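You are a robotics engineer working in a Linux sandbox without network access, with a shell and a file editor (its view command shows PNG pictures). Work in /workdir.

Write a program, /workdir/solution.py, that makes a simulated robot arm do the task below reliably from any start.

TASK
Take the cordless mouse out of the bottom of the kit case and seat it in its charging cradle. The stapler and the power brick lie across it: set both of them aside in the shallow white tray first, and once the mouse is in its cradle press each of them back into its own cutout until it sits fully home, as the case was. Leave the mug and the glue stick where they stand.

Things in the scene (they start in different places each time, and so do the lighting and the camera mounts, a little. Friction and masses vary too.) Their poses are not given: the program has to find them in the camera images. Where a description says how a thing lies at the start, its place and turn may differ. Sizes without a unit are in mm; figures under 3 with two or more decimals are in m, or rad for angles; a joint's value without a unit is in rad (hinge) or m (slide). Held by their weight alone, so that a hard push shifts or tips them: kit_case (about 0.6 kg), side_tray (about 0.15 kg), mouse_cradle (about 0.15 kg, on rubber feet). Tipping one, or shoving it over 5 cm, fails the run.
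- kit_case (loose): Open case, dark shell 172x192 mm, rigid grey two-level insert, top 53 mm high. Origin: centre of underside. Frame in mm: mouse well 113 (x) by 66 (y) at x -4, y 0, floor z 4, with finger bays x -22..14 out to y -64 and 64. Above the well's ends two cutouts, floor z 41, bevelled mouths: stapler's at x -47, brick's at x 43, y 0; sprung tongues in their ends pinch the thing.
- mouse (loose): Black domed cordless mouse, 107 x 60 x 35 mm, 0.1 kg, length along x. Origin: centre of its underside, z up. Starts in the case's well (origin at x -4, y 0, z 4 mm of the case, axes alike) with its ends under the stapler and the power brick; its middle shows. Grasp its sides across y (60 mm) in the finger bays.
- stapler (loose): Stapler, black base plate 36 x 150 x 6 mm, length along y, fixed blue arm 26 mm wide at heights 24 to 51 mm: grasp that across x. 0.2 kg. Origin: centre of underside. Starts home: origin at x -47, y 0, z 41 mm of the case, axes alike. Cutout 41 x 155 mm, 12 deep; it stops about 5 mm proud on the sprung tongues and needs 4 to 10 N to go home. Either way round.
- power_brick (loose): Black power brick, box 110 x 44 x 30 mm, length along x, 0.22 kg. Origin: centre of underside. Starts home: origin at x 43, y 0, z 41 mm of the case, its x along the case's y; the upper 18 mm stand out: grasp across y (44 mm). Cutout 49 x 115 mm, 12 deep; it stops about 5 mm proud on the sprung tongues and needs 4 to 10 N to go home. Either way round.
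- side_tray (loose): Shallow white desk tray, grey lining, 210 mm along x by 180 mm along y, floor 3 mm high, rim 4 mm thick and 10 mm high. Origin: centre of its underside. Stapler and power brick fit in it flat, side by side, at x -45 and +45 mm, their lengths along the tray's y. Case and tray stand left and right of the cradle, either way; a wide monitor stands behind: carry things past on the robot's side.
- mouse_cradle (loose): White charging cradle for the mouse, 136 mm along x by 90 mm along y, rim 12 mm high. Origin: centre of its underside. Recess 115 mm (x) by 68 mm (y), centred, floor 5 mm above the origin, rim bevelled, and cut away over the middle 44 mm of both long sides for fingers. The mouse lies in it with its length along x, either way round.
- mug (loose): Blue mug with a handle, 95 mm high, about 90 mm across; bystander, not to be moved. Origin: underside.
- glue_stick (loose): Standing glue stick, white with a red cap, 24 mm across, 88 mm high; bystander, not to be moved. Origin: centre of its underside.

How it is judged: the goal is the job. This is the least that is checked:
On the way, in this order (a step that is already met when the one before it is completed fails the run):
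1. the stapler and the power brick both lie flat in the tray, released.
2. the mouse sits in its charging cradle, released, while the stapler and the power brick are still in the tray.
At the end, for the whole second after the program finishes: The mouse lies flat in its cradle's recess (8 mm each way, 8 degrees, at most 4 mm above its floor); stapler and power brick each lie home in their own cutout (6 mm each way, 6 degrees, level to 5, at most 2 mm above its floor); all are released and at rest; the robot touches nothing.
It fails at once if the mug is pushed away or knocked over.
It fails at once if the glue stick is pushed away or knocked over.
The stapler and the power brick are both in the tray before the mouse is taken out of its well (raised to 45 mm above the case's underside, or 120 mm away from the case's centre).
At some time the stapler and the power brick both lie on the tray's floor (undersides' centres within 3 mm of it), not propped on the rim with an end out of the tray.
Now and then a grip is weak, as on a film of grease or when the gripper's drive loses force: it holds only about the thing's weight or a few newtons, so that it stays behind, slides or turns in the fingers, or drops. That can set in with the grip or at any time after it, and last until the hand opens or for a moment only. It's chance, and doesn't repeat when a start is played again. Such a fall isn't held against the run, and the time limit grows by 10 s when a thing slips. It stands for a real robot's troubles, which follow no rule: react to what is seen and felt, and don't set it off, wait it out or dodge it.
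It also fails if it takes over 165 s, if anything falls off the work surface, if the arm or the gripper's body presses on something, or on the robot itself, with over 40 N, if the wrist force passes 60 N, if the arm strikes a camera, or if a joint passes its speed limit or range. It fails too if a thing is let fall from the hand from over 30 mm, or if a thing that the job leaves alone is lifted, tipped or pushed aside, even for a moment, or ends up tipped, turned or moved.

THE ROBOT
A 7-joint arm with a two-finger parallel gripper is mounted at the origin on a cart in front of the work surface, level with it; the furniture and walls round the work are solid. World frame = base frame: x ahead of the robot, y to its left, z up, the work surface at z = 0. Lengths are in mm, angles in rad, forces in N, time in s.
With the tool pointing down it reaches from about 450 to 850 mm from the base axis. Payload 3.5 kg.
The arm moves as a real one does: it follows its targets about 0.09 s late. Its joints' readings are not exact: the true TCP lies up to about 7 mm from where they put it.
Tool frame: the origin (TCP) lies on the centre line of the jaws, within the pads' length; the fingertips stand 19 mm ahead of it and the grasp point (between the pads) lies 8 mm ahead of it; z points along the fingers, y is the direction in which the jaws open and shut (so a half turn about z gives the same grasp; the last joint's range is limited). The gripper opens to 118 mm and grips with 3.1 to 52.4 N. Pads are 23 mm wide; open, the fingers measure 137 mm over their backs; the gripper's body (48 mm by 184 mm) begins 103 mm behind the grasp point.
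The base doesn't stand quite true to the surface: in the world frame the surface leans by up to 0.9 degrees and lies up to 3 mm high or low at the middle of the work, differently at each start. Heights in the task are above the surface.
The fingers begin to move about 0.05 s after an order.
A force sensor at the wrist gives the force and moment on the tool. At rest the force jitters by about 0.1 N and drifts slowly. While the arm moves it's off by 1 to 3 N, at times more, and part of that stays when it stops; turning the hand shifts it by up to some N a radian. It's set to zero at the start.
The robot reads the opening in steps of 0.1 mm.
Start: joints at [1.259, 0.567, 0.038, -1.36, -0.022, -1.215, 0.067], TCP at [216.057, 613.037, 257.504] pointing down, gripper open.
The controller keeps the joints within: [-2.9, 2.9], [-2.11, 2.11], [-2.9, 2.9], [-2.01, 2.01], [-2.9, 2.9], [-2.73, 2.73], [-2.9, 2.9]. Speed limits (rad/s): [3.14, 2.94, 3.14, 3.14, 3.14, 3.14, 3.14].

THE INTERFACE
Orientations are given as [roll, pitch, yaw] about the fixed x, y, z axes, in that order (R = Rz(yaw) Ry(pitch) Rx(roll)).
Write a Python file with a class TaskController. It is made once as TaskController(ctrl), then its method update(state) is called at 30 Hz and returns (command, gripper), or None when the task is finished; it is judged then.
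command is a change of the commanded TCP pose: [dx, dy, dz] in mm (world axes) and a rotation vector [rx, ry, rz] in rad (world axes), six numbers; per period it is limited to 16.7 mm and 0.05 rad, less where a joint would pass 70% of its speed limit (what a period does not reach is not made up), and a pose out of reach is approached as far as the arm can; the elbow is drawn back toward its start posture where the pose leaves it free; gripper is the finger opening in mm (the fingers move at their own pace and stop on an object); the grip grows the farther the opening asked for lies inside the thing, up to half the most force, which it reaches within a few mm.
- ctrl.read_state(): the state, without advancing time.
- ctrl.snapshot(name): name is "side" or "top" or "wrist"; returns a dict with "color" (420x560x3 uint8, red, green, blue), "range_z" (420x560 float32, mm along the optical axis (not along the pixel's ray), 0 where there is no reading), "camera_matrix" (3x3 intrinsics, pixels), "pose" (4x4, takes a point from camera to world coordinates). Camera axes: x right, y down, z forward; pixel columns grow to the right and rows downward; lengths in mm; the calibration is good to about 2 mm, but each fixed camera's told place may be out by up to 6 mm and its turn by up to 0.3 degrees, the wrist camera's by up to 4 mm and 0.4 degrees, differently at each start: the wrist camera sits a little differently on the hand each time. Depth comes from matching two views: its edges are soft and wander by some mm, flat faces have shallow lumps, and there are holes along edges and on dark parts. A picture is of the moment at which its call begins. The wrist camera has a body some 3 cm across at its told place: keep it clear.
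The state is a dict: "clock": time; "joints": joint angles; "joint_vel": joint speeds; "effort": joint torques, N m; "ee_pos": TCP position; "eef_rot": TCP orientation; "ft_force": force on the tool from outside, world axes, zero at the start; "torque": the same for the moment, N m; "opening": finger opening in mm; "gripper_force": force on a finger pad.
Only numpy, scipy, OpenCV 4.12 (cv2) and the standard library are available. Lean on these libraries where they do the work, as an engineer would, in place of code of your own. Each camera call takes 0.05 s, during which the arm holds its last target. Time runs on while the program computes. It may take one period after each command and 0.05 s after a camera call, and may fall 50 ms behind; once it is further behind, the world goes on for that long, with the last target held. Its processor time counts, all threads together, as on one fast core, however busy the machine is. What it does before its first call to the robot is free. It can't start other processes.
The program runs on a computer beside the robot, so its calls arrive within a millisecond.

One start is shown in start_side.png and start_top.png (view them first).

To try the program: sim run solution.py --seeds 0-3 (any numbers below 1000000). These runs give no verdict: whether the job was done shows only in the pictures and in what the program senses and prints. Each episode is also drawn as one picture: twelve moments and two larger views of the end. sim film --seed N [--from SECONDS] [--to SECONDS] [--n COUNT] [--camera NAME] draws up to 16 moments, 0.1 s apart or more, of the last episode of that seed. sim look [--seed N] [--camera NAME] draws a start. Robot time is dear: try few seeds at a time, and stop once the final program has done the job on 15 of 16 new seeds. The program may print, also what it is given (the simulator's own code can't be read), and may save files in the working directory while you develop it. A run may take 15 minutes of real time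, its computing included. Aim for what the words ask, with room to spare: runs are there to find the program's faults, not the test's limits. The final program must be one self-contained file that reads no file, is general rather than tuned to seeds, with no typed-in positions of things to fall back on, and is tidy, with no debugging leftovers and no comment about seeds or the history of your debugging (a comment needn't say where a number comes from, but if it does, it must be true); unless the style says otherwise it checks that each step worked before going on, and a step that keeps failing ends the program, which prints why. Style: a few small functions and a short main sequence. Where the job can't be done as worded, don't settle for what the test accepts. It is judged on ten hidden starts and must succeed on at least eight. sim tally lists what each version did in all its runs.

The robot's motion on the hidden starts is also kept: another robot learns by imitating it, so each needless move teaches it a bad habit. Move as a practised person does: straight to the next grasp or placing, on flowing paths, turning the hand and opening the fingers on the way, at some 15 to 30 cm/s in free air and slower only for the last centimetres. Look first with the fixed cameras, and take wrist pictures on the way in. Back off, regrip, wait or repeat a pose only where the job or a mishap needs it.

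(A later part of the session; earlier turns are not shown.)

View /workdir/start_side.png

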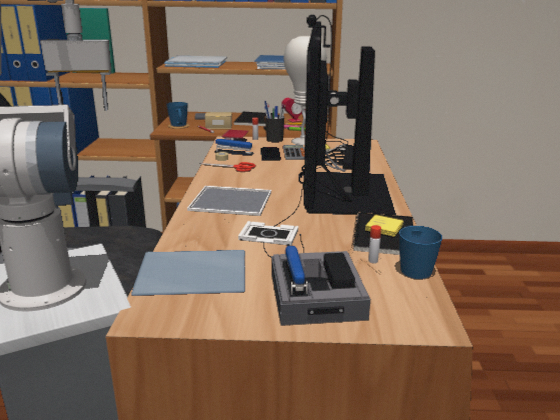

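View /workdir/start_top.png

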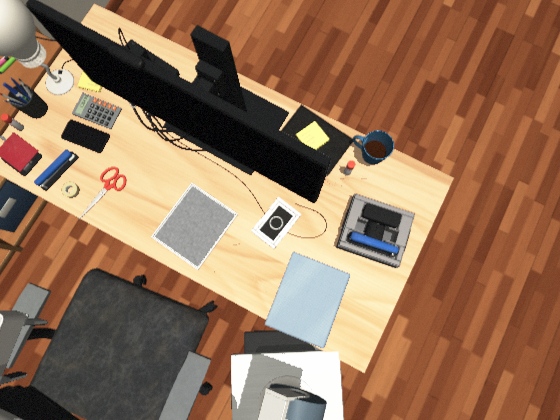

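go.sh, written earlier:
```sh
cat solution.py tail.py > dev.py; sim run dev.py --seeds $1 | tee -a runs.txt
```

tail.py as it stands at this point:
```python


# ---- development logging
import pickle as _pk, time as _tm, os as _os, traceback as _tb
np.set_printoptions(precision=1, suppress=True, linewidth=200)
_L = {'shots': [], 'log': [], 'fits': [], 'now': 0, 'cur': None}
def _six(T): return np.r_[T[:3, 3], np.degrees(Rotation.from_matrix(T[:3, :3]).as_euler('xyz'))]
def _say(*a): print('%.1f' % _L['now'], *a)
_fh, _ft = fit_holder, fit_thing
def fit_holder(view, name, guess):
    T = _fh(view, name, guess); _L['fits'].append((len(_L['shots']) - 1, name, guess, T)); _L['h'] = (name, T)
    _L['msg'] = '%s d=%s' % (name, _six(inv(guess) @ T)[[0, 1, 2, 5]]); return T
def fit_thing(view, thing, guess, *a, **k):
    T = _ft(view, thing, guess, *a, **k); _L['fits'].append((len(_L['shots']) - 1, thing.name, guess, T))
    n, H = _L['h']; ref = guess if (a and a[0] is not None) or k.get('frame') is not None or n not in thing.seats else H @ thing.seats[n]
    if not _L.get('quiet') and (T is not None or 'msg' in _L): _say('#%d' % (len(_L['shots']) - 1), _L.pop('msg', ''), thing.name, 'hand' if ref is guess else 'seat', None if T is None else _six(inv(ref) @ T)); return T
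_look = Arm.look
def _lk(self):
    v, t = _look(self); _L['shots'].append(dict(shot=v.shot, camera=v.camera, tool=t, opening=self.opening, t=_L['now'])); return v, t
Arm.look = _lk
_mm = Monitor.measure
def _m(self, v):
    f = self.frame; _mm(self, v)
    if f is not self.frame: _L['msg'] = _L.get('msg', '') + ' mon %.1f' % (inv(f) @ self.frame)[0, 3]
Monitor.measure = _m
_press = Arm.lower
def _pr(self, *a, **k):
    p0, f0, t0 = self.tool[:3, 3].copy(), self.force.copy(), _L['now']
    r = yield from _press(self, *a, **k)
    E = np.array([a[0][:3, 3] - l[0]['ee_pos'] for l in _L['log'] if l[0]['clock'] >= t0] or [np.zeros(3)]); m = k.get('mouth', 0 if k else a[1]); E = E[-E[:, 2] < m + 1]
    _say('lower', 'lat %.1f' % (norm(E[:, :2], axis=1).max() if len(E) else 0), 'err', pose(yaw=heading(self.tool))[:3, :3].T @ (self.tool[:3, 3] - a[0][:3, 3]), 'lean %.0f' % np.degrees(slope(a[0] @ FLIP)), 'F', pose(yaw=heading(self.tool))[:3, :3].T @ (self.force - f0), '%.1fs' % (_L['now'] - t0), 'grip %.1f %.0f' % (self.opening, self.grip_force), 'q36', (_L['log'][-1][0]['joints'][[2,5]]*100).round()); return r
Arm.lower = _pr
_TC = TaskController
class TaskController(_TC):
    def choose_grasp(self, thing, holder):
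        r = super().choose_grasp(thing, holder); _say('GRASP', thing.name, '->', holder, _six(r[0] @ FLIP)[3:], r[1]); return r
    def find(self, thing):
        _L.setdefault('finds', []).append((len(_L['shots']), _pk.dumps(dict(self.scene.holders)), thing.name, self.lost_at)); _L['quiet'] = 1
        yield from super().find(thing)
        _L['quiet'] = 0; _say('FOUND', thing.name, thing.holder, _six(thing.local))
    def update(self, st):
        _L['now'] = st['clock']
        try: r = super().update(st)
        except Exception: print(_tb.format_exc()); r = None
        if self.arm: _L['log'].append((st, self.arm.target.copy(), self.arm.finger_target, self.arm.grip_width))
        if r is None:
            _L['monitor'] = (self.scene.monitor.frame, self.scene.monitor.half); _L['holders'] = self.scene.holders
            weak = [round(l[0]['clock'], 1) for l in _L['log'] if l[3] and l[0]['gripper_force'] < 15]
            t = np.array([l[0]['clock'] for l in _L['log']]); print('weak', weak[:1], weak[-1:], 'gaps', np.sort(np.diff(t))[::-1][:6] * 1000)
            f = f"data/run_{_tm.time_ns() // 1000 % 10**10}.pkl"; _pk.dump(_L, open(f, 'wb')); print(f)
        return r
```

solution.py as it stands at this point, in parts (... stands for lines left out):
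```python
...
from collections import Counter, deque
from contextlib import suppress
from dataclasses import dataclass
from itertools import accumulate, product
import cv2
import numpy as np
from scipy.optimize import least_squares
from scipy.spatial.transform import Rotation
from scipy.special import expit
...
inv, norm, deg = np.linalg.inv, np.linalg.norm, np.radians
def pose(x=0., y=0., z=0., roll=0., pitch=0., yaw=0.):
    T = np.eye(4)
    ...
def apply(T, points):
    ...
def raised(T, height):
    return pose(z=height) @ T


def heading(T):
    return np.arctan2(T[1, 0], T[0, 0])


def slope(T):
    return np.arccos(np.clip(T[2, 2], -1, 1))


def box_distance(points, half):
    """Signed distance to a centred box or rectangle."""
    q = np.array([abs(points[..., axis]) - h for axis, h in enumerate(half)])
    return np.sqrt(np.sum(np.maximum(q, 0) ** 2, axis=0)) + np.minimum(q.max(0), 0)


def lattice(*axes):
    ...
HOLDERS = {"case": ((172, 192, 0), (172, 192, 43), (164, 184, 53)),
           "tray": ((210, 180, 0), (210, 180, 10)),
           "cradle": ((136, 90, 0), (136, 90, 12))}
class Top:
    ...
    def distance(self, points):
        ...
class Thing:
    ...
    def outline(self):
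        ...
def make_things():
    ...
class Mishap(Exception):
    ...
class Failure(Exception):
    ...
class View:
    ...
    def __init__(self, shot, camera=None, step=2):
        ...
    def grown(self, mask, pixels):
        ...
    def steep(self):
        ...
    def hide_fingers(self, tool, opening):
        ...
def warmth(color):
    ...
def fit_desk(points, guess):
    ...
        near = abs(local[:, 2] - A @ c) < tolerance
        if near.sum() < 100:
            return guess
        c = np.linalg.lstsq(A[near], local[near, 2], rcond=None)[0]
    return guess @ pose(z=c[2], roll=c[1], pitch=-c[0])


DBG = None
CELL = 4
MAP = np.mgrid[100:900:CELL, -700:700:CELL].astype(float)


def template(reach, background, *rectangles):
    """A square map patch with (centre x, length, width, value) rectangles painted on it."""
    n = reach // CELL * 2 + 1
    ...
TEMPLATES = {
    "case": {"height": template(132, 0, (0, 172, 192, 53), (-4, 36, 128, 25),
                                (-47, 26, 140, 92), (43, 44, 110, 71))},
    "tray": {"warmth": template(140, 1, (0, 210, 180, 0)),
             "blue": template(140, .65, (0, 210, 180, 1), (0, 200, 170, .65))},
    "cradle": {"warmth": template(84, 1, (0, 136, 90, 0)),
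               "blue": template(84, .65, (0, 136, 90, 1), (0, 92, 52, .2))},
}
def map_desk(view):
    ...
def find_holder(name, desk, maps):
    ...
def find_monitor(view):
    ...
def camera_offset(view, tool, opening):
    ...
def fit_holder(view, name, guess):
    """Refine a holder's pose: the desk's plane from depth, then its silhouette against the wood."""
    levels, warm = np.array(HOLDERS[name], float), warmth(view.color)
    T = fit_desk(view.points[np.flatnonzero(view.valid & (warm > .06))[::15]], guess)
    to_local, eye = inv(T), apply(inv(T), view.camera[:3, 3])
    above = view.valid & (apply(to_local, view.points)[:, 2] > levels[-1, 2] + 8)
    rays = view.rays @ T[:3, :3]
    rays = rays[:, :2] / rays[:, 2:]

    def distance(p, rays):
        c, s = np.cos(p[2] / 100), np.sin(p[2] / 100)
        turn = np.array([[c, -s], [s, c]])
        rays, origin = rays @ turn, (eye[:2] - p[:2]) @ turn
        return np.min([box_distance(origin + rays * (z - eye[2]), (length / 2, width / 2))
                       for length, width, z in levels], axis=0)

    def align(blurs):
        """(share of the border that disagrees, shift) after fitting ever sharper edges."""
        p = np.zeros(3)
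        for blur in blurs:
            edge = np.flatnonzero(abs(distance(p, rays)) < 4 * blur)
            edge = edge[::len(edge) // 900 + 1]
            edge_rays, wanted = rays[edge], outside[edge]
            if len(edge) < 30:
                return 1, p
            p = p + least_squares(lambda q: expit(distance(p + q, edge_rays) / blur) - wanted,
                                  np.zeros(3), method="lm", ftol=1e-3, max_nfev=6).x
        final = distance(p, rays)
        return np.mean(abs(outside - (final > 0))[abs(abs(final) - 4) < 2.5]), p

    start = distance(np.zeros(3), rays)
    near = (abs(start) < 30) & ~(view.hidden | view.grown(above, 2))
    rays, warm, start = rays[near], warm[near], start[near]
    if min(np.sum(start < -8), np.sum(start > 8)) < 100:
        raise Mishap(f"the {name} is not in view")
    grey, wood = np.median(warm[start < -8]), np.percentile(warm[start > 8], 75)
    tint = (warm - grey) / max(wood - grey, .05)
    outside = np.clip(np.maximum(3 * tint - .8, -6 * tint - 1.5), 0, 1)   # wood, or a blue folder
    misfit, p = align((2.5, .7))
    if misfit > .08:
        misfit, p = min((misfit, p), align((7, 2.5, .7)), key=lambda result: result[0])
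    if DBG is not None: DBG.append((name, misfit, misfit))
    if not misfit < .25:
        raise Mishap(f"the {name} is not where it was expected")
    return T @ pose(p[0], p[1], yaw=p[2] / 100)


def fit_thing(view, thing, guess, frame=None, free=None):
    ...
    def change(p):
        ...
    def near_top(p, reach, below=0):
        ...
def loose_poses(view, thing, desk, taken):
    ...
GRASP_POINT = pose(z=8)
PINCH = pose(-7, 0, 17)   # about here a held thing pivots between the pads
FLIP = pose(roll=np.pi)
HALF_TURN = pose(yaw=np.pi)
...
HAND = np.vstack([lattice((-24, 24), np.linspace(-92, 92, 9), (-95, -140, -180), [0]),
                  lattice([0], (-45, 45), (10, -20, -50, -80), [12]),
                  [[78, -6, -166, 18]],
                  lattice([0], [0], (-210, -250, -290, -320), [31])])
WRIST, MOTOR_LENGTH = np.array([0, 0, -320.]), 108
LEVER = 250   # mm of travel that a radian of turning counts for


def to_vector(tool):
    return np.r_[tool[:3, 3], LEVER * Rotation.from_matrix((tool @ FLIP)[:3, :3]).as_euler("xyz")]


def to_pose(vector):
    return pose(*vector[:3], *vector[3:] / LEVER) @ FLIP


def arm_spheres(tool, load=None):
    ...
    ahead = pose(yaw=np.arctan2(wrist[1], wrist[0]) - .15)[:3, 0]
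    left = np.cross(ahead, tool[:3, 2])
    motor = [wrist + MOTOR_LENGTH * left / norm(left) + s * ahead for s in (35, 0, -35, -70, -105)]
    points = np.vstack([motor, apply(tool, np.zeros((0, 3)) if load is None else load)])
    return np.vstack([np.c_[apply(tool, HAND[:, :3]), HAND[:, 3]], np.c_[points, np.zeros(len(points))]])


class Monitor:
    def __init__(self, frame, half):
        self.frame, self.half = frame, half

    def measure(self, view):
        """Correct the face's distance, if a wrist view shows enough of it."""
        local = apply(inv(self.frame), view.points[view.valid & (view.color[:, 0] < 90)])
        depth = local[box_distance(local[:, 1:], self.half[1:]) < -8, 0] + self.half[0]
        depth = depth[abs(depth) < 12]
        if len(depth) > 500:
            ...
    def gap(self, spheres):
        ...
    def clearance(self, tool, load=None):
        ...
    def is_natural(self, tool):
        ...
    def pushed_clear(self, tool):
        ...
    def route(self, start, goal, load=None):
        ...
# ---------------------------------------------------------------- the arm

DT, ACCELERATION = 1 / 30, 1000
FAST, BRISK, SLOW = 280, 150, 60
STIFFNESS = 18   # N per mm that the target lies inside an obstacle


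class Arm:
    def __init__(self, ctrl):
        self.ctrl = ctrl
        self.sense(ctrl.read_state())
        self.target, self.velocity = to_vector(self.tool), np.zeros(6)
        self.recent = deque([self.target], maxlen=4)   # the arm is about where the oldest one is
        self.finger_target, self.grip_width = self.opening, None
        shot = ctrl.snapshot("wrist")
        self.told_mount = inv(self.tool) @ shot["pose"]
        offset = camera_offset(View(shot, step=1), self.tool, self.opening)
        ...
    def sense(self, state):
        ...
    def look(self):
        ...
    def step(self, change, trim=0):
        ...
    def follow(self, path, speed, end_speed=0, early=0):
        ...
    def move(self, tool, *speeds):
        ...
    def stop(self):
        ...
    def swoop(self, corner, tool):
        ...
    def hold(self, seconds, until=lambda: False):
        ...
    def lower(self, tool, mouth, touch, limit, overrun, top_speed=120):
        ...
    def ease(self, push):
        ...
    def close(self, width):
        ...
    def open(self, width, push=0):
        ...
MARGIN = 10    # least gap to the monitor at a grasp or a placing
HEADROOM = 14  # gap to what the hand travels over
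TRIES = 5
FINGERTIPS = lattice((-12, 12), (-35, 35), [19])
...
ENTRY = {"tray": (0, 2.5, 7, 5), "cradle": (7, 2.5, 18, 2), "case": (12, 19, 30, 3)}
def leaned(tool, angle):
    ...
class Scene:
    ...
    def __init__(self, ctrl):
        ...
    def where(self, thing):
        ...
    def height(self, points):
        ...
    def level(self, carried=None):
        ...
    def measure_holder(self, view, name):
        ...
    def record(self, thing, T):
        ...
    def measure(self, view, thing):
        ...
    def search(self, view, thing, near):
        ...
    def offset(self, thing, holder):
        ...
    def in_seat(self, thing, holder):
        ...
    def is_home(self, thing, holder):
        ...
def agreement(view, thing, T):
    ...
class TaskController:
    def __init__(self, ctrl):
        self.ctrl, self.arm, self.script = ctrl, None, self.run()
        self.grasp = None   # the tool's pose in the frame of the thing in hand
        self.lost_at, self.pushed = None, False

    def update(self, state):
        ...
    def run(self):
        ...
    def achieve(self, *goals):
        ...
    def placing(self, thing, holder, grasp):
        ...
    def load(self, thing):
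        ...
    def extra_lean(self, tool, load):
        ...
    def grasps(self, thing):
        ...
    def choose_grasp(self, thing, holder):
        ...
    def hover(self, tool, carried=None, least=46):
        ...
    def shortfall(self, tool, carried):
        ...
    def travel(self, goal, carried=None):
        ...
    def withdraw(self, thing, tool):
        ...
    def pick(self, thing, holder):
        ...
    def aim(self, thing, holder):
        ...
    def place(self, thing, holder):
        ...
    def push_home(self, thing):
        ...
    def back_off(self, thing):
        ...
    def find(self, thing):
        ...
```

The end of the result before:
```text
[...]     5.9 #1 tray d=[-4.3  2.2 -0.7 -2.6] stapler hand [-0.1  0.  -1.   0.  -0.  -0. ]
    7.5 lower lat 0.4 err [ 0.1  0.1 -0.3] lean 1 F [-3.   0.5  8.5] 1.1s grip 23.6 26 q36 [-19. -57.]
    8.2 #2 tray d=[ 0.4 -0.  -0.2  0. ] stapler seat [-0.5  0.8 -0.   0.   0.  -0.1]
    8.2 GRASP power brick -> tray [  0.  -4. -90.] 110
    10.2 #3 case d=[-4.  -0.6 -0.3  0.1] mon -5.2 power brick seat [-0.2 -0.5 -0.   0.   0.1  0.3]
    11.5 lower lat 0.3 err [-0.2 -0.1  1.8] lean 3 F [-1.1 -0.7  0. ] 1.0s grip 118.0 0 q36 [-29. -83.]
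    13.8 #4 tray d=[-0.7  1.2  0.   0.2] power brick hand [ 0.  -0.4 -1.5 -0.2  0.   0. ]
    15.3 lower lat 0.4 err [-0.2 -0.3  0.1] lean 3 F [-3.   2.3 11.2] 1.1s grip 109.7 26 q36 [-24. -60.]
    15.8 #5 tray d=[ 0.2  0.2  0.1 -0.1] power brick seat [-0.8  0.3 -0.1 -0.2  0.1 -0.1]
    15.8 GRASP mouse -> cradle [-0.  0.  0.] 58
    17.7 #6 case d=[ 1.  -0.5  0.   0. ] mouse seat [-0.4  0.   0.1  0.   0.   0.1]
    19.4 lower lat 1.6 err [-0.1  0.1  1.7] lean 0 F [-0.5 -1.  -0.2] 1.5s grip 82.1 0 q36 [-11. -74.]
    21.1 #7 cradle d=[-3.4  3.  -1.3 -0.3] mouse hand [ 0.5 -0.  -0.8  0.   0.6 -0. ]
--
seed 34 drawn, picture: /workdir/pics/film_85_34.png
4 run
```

```bash
cd /workdir && cat > t10.py <<'E'
import pickle,numpy as np
from solution import *
np.set_printoptions(precision=1,suppress=True,linewidth=200)
def six(T): return np.r_[T[:3, 3], np.degrees(Rotation.from_matrix(T[:3, :3]).as_euler('xyz'))]
L=pickle.load(open('data/run_58491692.pkl','rb'))
H=pickle.loads(L['finds'][0][1])
for k,v in H.items(): print(k,six(v), six(inv(H['desk'])@v))
for j,n,g,T in L['fits']:
    if j>=6: print(j,n,six(inv(H['desk'])@g),None if T is None else six(inv(H['desk'])@T))
import glob
for f in sorted(glob.glob('data/run_*'),key=__import__('os').path.getmtime)[-25:]:
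    L=pickle.load(open(f,'rb'))
    if 'holders' in L and 'desk' in L['holders']:
        H=L['holders'];print(f,[six(inv(H['desk'])@H[k])[[2,3,4]] for k in ('case','tray','cradle')])
E
python3 t10.py
```

```text
desk [ 3.4  3.2 -0.4  0.  -0.1  0. ] [0. 0. 0. 0. 0. 0.]
case [ 502.3 -190.     0.1   -0.2   -0.   -25.3] [ 498.9 -193.2   -0.7   -0.3    0.1  -25.3]
tray [634.6 337.8   2.5   0.2  -0.3 -21.1] [631.2 334.6   1.3   0.2  -0.2 -21.1]
cradle [503.4 147.2   0.8   0.1  -0.1 -18. ] [500. 144.   0.   0.   0. -18.]
6 case [ 502.9 -194.8   -0.7   -0.    -0.2  -25.4] [ 498.9 -193.2   -0.7   -0.3    0.1  -25.3]
6 mouse [ 495.3 -191.5    3.3   -0.3    0.1  -25.3] [ 496.7 -192.6    3.5   -0.3    0.1  -25.3]
7 case [ 498.9 -193.2   -0.7   -0.3    0.1  -25.3] [ 499.  -193.8   -0.9   -0.3    0.1  -25.3]
7 stapler [579.9 352.8   4.4  -0.2  -0.1  68.8] None
7 power brick [657.4 323.2   4.7  -0.2  -0.3  69.3] None
7 mouse [ 495.4 -192.1    3.1   -0.3    0.1  -25.3] [ 494.2 -191.4    3.4   -0.3    0.1  -24.4]
7 mouse [ 495.4 -192.1    3.1    0.3   -0.1  154.7] [ 490.8 -189.7    3.4    0.3   -0.1  155.6]
8 case [ 499.  -193.8   -0.9   -0.3    0.1  -25.3] [ 497.9 -194.8   -1.    -0.3    0.   -25.2]
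8 stapler [579.9 352.8   4.4  -0.2  -0.1  68.8] None
8 power brick [657.4 323.2   4.7  -0.2  -0.3  69.3] None
8 mouse [ 494.2 -193.1    3.    -0.3    0.   -25.2] [ 493.5 -192.4    3.1   -0.3    0.   -25.5]
8 mouse [ 494.2 -193.1    3.     0.3   -0.   154.8] [ 490.2 -190.9    3.2    0.3   -0.   154.7]
data/run_9100409197.pkl [array([-1. , -0.1,  0.4]), array([-0. , -0.3,  0.2]), array([-2.1,  0.2,  0.5])]
data/run_9107403424.pkl [array([ 0.2, -0.1, -0.1]), array([-0.2,  0. , -0.1]), array([-1. ,  0.4, -0.2])]
data/run_9526667074.pkl [array([-0.2, -0.2, -0.1]), array([ 0.5, -0.5, -0.1]), array([-1.6, -0.1,  0.4])]
data/run_9531528130.pkl [array([ 0. ,  0.3, -0.3]), array([-0.2,  0. , -0.3]), array([-1.4,  0.3, -0.3])]
data/run_9549480283.pkl [array([-0.2,  0. ,  0. ]), array([ 1. , -0.1, -0.1]), array([ 0.3,  0.2, -0.1])]
data/run_9570382561.pkl [array([ 0.3, -0.4, -0.3]), array([-1.2, -0.2, -0.2]), array([-1.3,  0.1, -0. ])]
data/run_9787811366.pkl [array([-0.7,  0. ,  0.1]), array([ 0.5, -0.2, -0.1]), array([-0.2,  0.2, -0.1])]
data/run_9788002049.pkl [array([-1.2,  0.1, -0.1]), array([-1.1, -0. , -0.5]), array([-1.3, -0.1, -0.3])]
data/run_9791925569.pkl [array([-0.6, -0. , -0.2]), array([ 1.2,  0.2, -0.2]), array([-0.2,  0. ,  0.2])]
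data/run_9823214914.pkl [array([ 0.1, -0.4, -0.3]), array([-1.1, -0.2, -0.2]), array([-1.3,  0.1, -0. ])]
data/run_58491692.pkl [array([-1. , -0.3,  0. ]), array([ 1.3,  0.2, -0.2]), array([0., 0., 0.])]
data/run_85420629.pkl [array([-0.7,  0.3, -0.4]), array([-1. ,  0.1, -0.4]), array([-2.3,  0.1, -0.1])]
data/run_94276641.pkl [array([-0.3, -0.2, -0.7]), array([-2.3,  0.1, -0.5]), array([-2.7, -0.2, -0.3])]
data/run_96547740.pkl [array([-1. , -0.1, -0.4]), array([-0.6, -0.2, -0.4]), array([-1.4,  0.1, -0.3])]
```

```bash
cd /workdir && python3 - <<'E'
s=open('tail.py').read()
s=s.replace("None if T is None else _six(inv(ref) @ T)); return T","None if T is None else _six(inv(ref) @ T))\n    return T")
s=s.replace("np.degrees(slope(a[0] @ FLIP))","np.degrees(np.arccos(np.clip(-a[0][2,2],-1,1)))")
open('tail.py','w').write(s)
s=open('solution.py').read()
s=s.replace("DBG = None\n","").replace("    if DBG is not None: DBG.append((name, misfit, misfit))\n","")
s=s.replace('''def slope(T):
    return np.arccos(np.clip(T[2, 2], -1, 1))


''','')
open('solution.py','w').write(s)
E
grep -n "slope\|DBG" solution.py; grep -o "peaks.*" runs.txt | grep -o "'[a-zA-Z_]*'" | sort | uniq -c; grep peaks runs.txt | grep -v "{'wrist_N': [0-9.]*, 'joint_speed': [0-9.]*}" | tail; cat kin.py; cat layouts.txt; sim tally | tail -30
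```

```text
     15 'joint_speed'
     15 'wrist_N'
import numpy as np
from solution import *
OFF=[(0,0,0),(0,0,283),(0,82.68,0),(0,0,514.35),(0,-69.15,0),(0,0,394.55),(0,-45.9,0)]
AX=np.array([(0,0,1),(0,1,0),(0,0,1),(0,-1,0),(0,0,1),(0,-1,0),(0,0,1)],float)
def fk(q):
    R=np.eye(3);p=np.zeros(3);ps=[];ax=[]
    for i in range(7):
        p=p+R@OFF[i];ps.append(p);ax.append(R@AX[i]);R=R@cv2.Rodrigues(AX[i]*q[i])[0]
    T=np.eye(4);T[:3,:3]=R@np.diag([-1,-1,1]);T[:3,3]=p+R@[0,0,320.71];return T,np.array(ps),np.array(ax)
def ik(T,q3,q):
    def f(x):
        F=fk(np.insert(x,2,q3))[0];return np.r_[F[:3,3]-T[:3,3],300*cv2.Rodrigues(F[:3,:3]@T[:3,:3].T)[0].ravel()]
    r=least_squares(f,np.delete(q,2),method='lm');return np.insert(r.x,2,q3),abs(r.fun).max()
if __name__=='__main__':
  np.set_printoptions(precision=2,suppress=True,linewidth=200)
  D=pose(yaw=deg(-30))
  for u,v,th in [(500,200,-12),(514,223,0),(527,200,-9),(533,220,-12),(535,188,18),(538,237,-6),(535,212,18),(543,200,0)]:
   for flip in (0,1):
    for lean in range(0,40):
        T=D@pose(u-2,v,22,yaw=deg(th))@pose(pitch=-deg(lean))@pose(yaw=np.pi*flip)@FLIP@inv(GRASP_POINT)
        S=np.c_[apply(inv(D)@T,HAND[:,:3]),np.where(HAND[:,3]==22,17,HAND[:,3])]
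        if (box_distance(S[:,:3]-[546+25,494,300],(25,300,194))-S[:,3]).min()>8: break
    q=np.array([0,.7,0,-1.9,0,-.6,0.]);o=[]
    for q3 in np.arange(-.2,-1.5,-.1):
        q,e=ik(T,q3,q)
        if q[3]>-2: break
    print((u,v,th),'flip',flip,'lean',lean,q,round(e,2))
seed 12 case u-198 v 163 th-10 | tray u  31 v-156 th -4 | cradle u -12 v  25 th-10
seed 13 case u-197 v 205 th -4 | tray u  -4 v-231 th-10 | cradle u -50 v  -0 th-10
seed 14 case u-171 v 359 th 14 | tray u  65 v-229 th  8 | cradle u-141 v 119 th  8
seed 15 case u  56 v-102 th-16 | tray u-185 v 384 th -4 | cradle u-144 v 113 th  2
seed 16 case u-183 v 296 th -4 | tray u  53 v-193 th  8 | cradle u -81 v  72 th-10
seed 17 case u-229 v 217 th  8 | tray u  83 v-205 th  2 | cradle u  -3 v  -9 th 20
seed 18 case u-183 v 353 th 14 | tray u  90 v-227 th  2 | cradle u-144 v 155 th 14
seed 19 case u-191 v 189 th-10 | tray u  64 v-180 th  2 | cradle u  -7 v  31 th  2
seed 20 case u-118 v 225 th  2 | tray u 111 v-199 th 14 | cradle u -26 v  41 th -4
seed 21 case u  27 v-139 th-10 | tray u-152 v 392 th -4 | cradle u-217 v  76 th 20
seed 22 case u-235 v 321 th  8 | tray u  94 v-186 th  8 | cradle u -92 v 146 th  2
seed 23 case u  51 v-161 th-10 | tray u-205 v 372 th -4 | cradle u-230 v 120 th-16
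seed 24 case u-129 v 301 th  2 | tray u  27 v-205 th-10 | cradle u   6 v  18 th 20
seed 25 case u  71 v-163 th -4 | tray u-152 v 207 th  8 | cradle u -89 v  35 th -4
seed 26 case u-232 v 259 th -4 | tray u  48 v-165 th 14 | cradle u   0 v  18 th  2
seed 27 case u-252 v 276 th -4 | tray u  17 v-164 th -4 | cradle u -69 v  27 th 14
seed 28 case u  18 v-204 th-16 | tray u-150 v 341 th 14 | cradle u-137 v 123 th 14
seed 29 case u -10 v-188 th -4 | tray u-196 v 242 th  2 | cradle u-186 v  51 th 20
seed 30 case u   1 v-150 th  8 | tray u-175 v 368 th -4 | cradle u-150 v  54 th 14
seed 31 case u-246 v 343 th  2 | tray u  69 v-211 th -4 | cradle u-148 v 111 th  8
seed 32 case u-219 v 393 th -4 | tray u  15 v-229 th  8 | cradle u -21 v  31 th  8
seed 33 case u-154 v 293 th-10 | tray u  74 v-230 th  2 | cradle u -47 v  -9 th-10
seed 34 case u  -6 v-107 th  8 | tray u-183 v 410 th 14 | cradle u-189 v 179 th 14
seed 35 case u-139 v 254 th 20 | tray u  28 v-133 th 14 | cradle u  -0 v  33 th 20
seed 36 case u  69 v-183 th  2 | tray u-155 v 365 th  2 | cradle u-207 v  64 th -4
seed 37 case u-153 v 217 th  8 | tray u  53 v-173 th-10 | cradle u -40 v  14 th -4
seed 38 case u  44 v-128 th  8 | tray u-175 v 392 th  2 | cradle u -87 v  73 th  8
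seed 39 case u-129 v 265 th -4 | tray u  14 v-174 th -4 | cradle u-104 v  59 th-10
version 1, probe.py: 40 runs, on seeds 0-39; peak wrist force 0 N, highest fall 0 mm, largest shift of a thing to be left alone 0 mm
version 2, probe2.py: 1 runs, on seeds 7; peak wrist force 1 N, highest fall 0 mm, largest shift of a thing to be left alone 0 mm
version 3, probe3.py: 1 runs, on seeds 7; peak wrist force 28 N, highest fall 0 mm, largest shift of a thing to be left alone 0 mm
version 4, dev.py: 1 runs, on seeds 0; peak wrist force 48 N, highest fall 1 mm, largest shift of a thing to be left alone 0 mm
version 5, dev.py: 2 runs, on seeds 0,7; peak wrist force 29 N, highest fall 1 mm, largest shift of a thing to be left alone 0 mm
version 6, probe4.py: 28 runs, on seeds 12-39; peak wrist force 0 N, highest fall 0 mm, largest shift of a thing to be left alone 0 mm
version 7, dev.py: 4 runs, on seeds 7,12,15,24; peak wrist force 36 N, highest fall 0 mm, largest shift of a thing to be left alone 0 mm
version 8, dev.py: 4 runs, on seeds 12,15,17,34; peak wrist force 22 N, highest fall 40 mm, largest shift of a thing to be left alone 0 mm
version 9, dev.py: 4 runs, on seeds 1-2,17,34; peak wrist force 28 N, highest fall 2 mm, largest shift of a thing to be left alone 0 mm
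The program as it stands hasn't run.
```

```bash
cd /workdir && cat > t11.py <<'E'
import pickle,glob,os,sys,numpy as np
from solution import *
from kin import fk
np.set_printoptions(precision=2,suppress=True,linewidth=200)
fs=sorted(glob.glob('data/run_*'),key=os.path.getmtime)[-int(sys.argv[1]):]
for f in fs:
    L=pickle.load(open(f,'rb'))
    if 'monitor' not in L: continue
    M=Monitor(*L['monitor']);best=[];Q=[]
    for st,*_ in L['log'][::2]:
        q=st['joints'];T,ps,ax=fk(q);Q.append(q)
        left=ax[5] if ax[5]@np.cross([0,0,1],ps[5])>0 else -ax[5]
        fore=(ps[5]-ps[4])/norm(ps[5]-ps[4])
        w=apply(T,WRIST)
        mot=np.array([w+108*left+s*fore for s in (35,0,-35,-70,-105)])
        tool=pose(*st['ee_pos'],*st['eef_rot'])
        best.append([M.gap(np.c_[mot,np.zeros(5)]),M.clearance(tool),st['clock']])
    b=np.array(best);Q=np.array(Q)
    print(f,'motor %.0f @%.1f'%(b[:,0].min(),b[b[:,0].argmin(),2]),'model %.0f @%.1f'%(b[:,1].min(),b[b[:,1].argmin(),2]),'qmax',abs(Q).max(0))
E
python3 t11.py 12
```

```text
data/run_9526667074.pkl motor 13 @26.4 model 10 @31.6 qmax [1.26 0.86 0.74 2.   0.99 1.22 1.74]
data/run_9531528130.pkl motor 10 @27.6 model 9 @24.5 qmax [1.26 0.97 1.03 2.   1.91 1.22 1.53]
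data/run_9549480283.pkl motor 28 @14.4 model -1 @21.0 qmax [1.26 0.88 0.7  1.99 0.7  1.22 1.5 ]
data/run_9570382561.pkl motor 9 @35.4 model 8 @3.8 qmax [1.26 0.86 0.46 1.99 0.54 1.22 1.46]
data/run_9787811366.pkl motor 28 @15.0 model 1 @22.0 qmax [1.26 0.87 0.69 1.99 0.69 1.22 1.48]
data/run_9788002049.pkl motor 28 @13.5 model 15 @22.6 qmax [1.26 0.81 0.55 1.99 0.52 1.22 1.71]
data/run_9791925569.pkl motor 7 @34.8 model 7 @34.7 qmax [1.26 0.9  0.64 1.99 0.63 1.22 1.64]
data/run_9823214914.pkl motor 15 @21.1 model 11 @3.9 qmax [1.26 0.84 0.43 1.99 0.51 1.22 1.47]
data/run_58491692.pkl motor 10 @11.5 model 8 @11.5 qmax [1.26 0.91 0.43 1.99 0.46 1.22 1.64]
data/run_85420629.pkl motor 7 @26.8 model 5 @23.5 qmax [1.26 0.96 1.06 2.01 1.84 1.22 1.85]
data/run_94276641.pkl motor 28 @21.1 model 17 @37.0 qmax [1.26 0.8  0.48 1.99 0.43 1.22 1.48]
data/run_96547740.pkl motor 9 @13.9 model 7 @27.1 qmax [1.26 0.82 0.47 1.99 0.38 1.22 1.49]
```

```bash
cd /workdir && python3 - <<'E'
s=open('solution.py').read()
def rep(a,b):
    global s
    assert s.count(a)==1,a
    s=s.replace(a,b)
rep('''class Monitor:
''','''class Monitor:
    """The monitor's panel, a box that the arm keeps clear of."""

''')
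rep('''class Arm:
''','''class Arm:
    """Smooth, force-watching motions of the tool's target, and the wrist camera."""

''')
rep('''        self.lost_at, self.pushed = None, False
''','''        self.lost_at = None   # where the hand was at the last mishap
        self.pushed = False   # whether the thing last placed has had a push with the fingers
''')
rep('''CELL = 4
''','''CELL = 4   # of the maps of the desk
''')
rep('''def to_vector(tool):
''','''def to_vector(tool):
    """A tool pose as a path vector: its place, and its angles from pointing down times LEVER."""
''')
open('solution.py','w').write(s)
E
awk 'length>120' solution.py; python3 -m pyflakes solution.py 2>&1 | head; sh go.sh 100-103 | grep -v "^    [0-9.]* \(#\|GRASP\)"
```

```text
seed 100: ran (45.28 s, 0.23 s of it while the program computed)
  peaks (forces smoothed over 0.04 s; joint_speed as a share of its limit): {'wrist_N': 21.35, 'joint_speed': 0.28}
  printed:
    4.8 lower lat 0.0 err [-0.   0.2  1.8] lean 4 F [-0.4 -0.9  0. ] 0.9s grip 48.0 0 q36 [-20. -70.]
    8.7 lower lat 0.6 err [-0.5 -0.2  0.6] lean 3 F [-0.7  0.5  5.7] 0.9s grip 23.4 26 q36 [ -5. -69.]
    12.6 lower lat 0.0 err [-0.1  0.4  1.7] lean 0 F [-0.6 -0.7  0.4] 0.6s grip 68.0 0 q36 [-14. -84.]
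    16.8 lower lat 1.9 err [-1.6 -0.7  0.3] lean 0 F [-1.1 -0.2  6.2] 1.0s grip 43.8 26 q36 [ -1. -84.]
    21.8 lower lat 1.9 err [-0.2 -0.4  1.2] lean 2 F [-0.6  0.4  0.4] 1.3s grip 82.1 0 q36 [-28. -70.]
    25.7 lower lat 1.1 err [ 0.5 -0.7  0.6] lean 2 F [-1.4  0.7  6.6] 1.2s grip 58.1 26 q36 [-28. -51.]
    29.3 lower lat 0.0 err [0.1 0.1 1.7] lean 0 F [-0.3  1.2 -0.5] 0.7s grip 68.0 0 q36 [ 10. -84.]
    34.2 lower lat 0.7 err [-0.1  0.3  0.2] lean 0 F [ 1.2  3.4 22.1] 1.4s grip 43.8 26 q36 [ -8. -83.]
    38.2 lower lat 0.0 err [-1.  -0.5  1.8] lean 4 F [-0.2 -1.7  1.1] 0.8s grip 48.0 0 q36 [ -3. -68.]
    43.1 lower lat 2.9 err [-0.5  0.1  0.1] lean 4 F [-0.6  4.5 19.5] 1.7s grip 23.4 26 q36 [-16. -69.]
    done
    weak [] [] gaps [408.3  83.4  83.4  83.4  83.4  83.3]
    data/run_358645021.pkl
seed 101: ran (43.65 s, 0.25 s of it while the program computed)
  peaks (forces smoothed over 0.04 s; joint_speed as a share of its limit): {'wrist_N': 27.32, 'joint_speed': 0.36}
  printed:
    3.2 lower lat 0.0 err [0.2 0.1 1.8] lean 1 F [-0.1  0.3 -0.4] 0.9s grip 48.0 0 q36 [ -9. -65.]
    6.8 lower lat 0.0 err [0.5 1.1 5.2] lean 1 F [ 3.3  6.7 25.8] 0.3s grip 23.3 26 q36 [-22. -57.]
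    stapler: it caught on the tray
    8.8 lower lat 0.2 err [ 0.1 -0.  -0. ] lean 1 F [2.  0.  9.4] 1.1s grip 23.3 26 q36 [-23. -57.]
    12.4 lower lat 0.0 err [-0.2  0.1  1.7] lean 1 F [ 0.5 -0.7 -1.4] 0.6s grip 68.0 0 q36 [-23. -74.]
    16.0 lower lat 0.0 err [-0.4 -0.5  3.3] lean 1 F [ 1.   2.9 23.3] 0.5s grip 43.8 26 q36 [-19. -68.]
    20.8 lower lat 1.8 err [-0.  -0.4  1.7] lean 1 F [ 0.4 -0.1  0.2] 1.3s grip 82.1 0 q36 [-38. -65.]
    24.1 lower lat 1.0 err [-0.7  0.4  0.3] lean 1 F [-1.1  1.3  7.1] 1.2s grip 57.8 26 q36 [-44. -52.]
    27.9 lower lat 0.0 err [ 0.9 -0.   1.8] lean 1 F [-0.9  0.1  0.8] 0.7s grip 68.0 0 q36 [ -6. -66.]
    32.8 lower lat 0.5 err [-0.3 -0.  -0.2] lean 1 F [-2.1  2.4 21.9] 1.5s grip 43.8 26 q36 [-14. -73.]
    36.5 lower lat 0.0 err [-0.   0.2  1.8] lean 1 F [-0.8  0.7  1.1] 0.8s grip 48.0 0 q36 [-23. -56.]
    41.4 lower lat 0.4 err [-0.1  0.1 -0.2] lean 1 F [-1.2  2.8 19.8] 1.6s grip 23.4 26 q36 [-28. -67.]
    done
    weak [] [] gaps [433.3  83.4  83.4  83.4  83.4  83.4]
    data/run_336337886.pkl
seed 102: ran (45.28 s, 0.27 s of it while the program computed)
  peaks (forces smoothed over 0.04 s; joint_speed as a share of its limit): {'wrist_N': 23.24, 'joint_speed': 0.31}
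  printed:
    4.9 lower lat 0.0 err [-0.1  0.   1.7] lean 1 F [ 0.3  1.5 -0.6] 0.8s grip 48.0 0 q36 [-18. -73.]
    9.1 lower lat 0.4 err [-0.3 -0.2  0. ] lean 1 F [ 0.8 -1.7  5.7] 1.0s grip 23.4 26 q36 [-16. -60.]
    13.2 lower lat 0.0 err [0.  0.6 1.5] lean 0 F [-0.1  0.9  0.5] 0.7s grip 68.0 0 q36 [-14. -86.]
    17.3 lower lat 0.2 err [-0.1  0.1  0.1] lean 1 F [-0.3 -0.3  8.4] 1.0s grip 43.8 26 q36 [-14. -67.]
    22.1 lower lat 1.8 err [-0.3 -0.3  1.5] lean 0 F [-0.   1.   0.5] 1.3s grip 82.1 0 q36 [-28. -73.]
    25.8 lower lat 0.7 err [ 0.3 -0.1  1. ] lean 5 F [ 0.3 -0.6  3.3] 1.0s grip 58.0 26 q36 [-25. -48.]
    29.3 lower lat 0.0 err [-0.5  0.5  1.7] lean 1 F [ 0.8 -0.3 -0.2] 0.7s grip 68.0 0 q36 [  6. -65.]
    34.3 lower lat 0.9 err [-0.2 -0.  -0.2] lean 0 F [-0.1  2.2 21.1] 1.5s grip 43.8 26 q36 [ -7. -84.]
    38.3 lower lat 0.0 err [-0.3 -0.1  1.6] lean 1 F [-0.5  0.1 -1.2] 0.8s grip 48.0 0 q36 [-18. -61.]
    43.1 lower lat 0.5 err [-0.4  0.2 -0.3] lean 0 F [ 2.1  4.1 21.9] 1.4s grip 23.4 26 q36 [-18. -73.]
    done
    weak [] [] gaps [450.   83.4  83.4  83.4  83.4  83.4]
    data/run_328165101.pkl
seed 103: ran (50.68 s, 0.34 s of it while the program computed)
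  peaks (forces smoothed over 0.04 s; joint_speed as a share of its limit): {'wrist_N': 25.06, 'joint_speed': 0.69}
  printed:
    3.8 lower lat 0.0 err [-0.3  0.1  1.5] lean 1 F [ 1.   0.7 -0.1] 0.9s grip 48.0 0 q36 [ -6. -70.]
    8.2 lower lat 0.3 err [-0.1  0.  -0.9] lean 1 F [-0.9  0.4  4.6] 1.2s grip 23.6 26 q36 [-13. -67.]
    11.9 lower lat 0.0 err [-0.5  0.2  1.7] lean 1 F [-1.2 -0.   0.2] 0.7s grip 68.0 0 q36 [-12. -82.]
    16.0 lower lat 0.8 err [-0.1  0.5 -0.6] lean 1 F [0.5 1.2 8.4] 1.0s grip 43.8 26 q36 [-10. -80.]
    20.8 lower lat 1.9 err [ 0.  -0.5  1.4] lean 1 F [ 1.1  0.7 -1.7] 1.3s grip 82.1 0 q36 [-27. -69.]
    26.5 lower lat 2.8 err [-0.2 -0.3  0.9] lean 33 F [0.3 0.4 2.9] 2.5s grip 57.8 26 q36 [-96. -48.]
    31.2 lower lat 0.0 err [0.2 0.1 1.5] lean 1 F [0.5 0.  1.3] 0.5s grip 68.0 0 q36 [-26. -83.]
    36.2 lower lat 0.5 err [-0.4 -0.3 -0.8] lean 1 F [-0.8  3.6 23.9] 1.6s grip 43.8 26 q36 [-11. -81.]
    40.1 lower lat 0.0 err [-0.   0.3  1.7] lean 1 F [0.5 0.8 0.1] 0.9s grip 48.0 0 q36 [-16. -67.]
    45.5 lower lat 1.0 err [-0.5  0.  -3. ] lean 1 F [-1.4  0.5  6.9] 2.2s grip 23.4 26 q36 [-15. -71.]
    48.6 lower lat 0.8 err [-0.2  0.  -4.2] lean 2 F [ 0.2  6.  22. ] 2.0s grip 0.4 11 q36 [-15. -75.]
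    done
    weak [] [] gaps [525.   83.4  83.4  83.4  83.4  83.4]
    data/run_354246944.pkl
seed 100 drawn, picture: /workdir/pics/film_89_100.png
seed 101 drawn, picture: /workdir/pics/film_89_101.png
seed 102 drawn, picture: /workdir/pics/film_89_102.png
seed 103 drawn, picture: /workdir/pics/film_89_103.png
4 run
```

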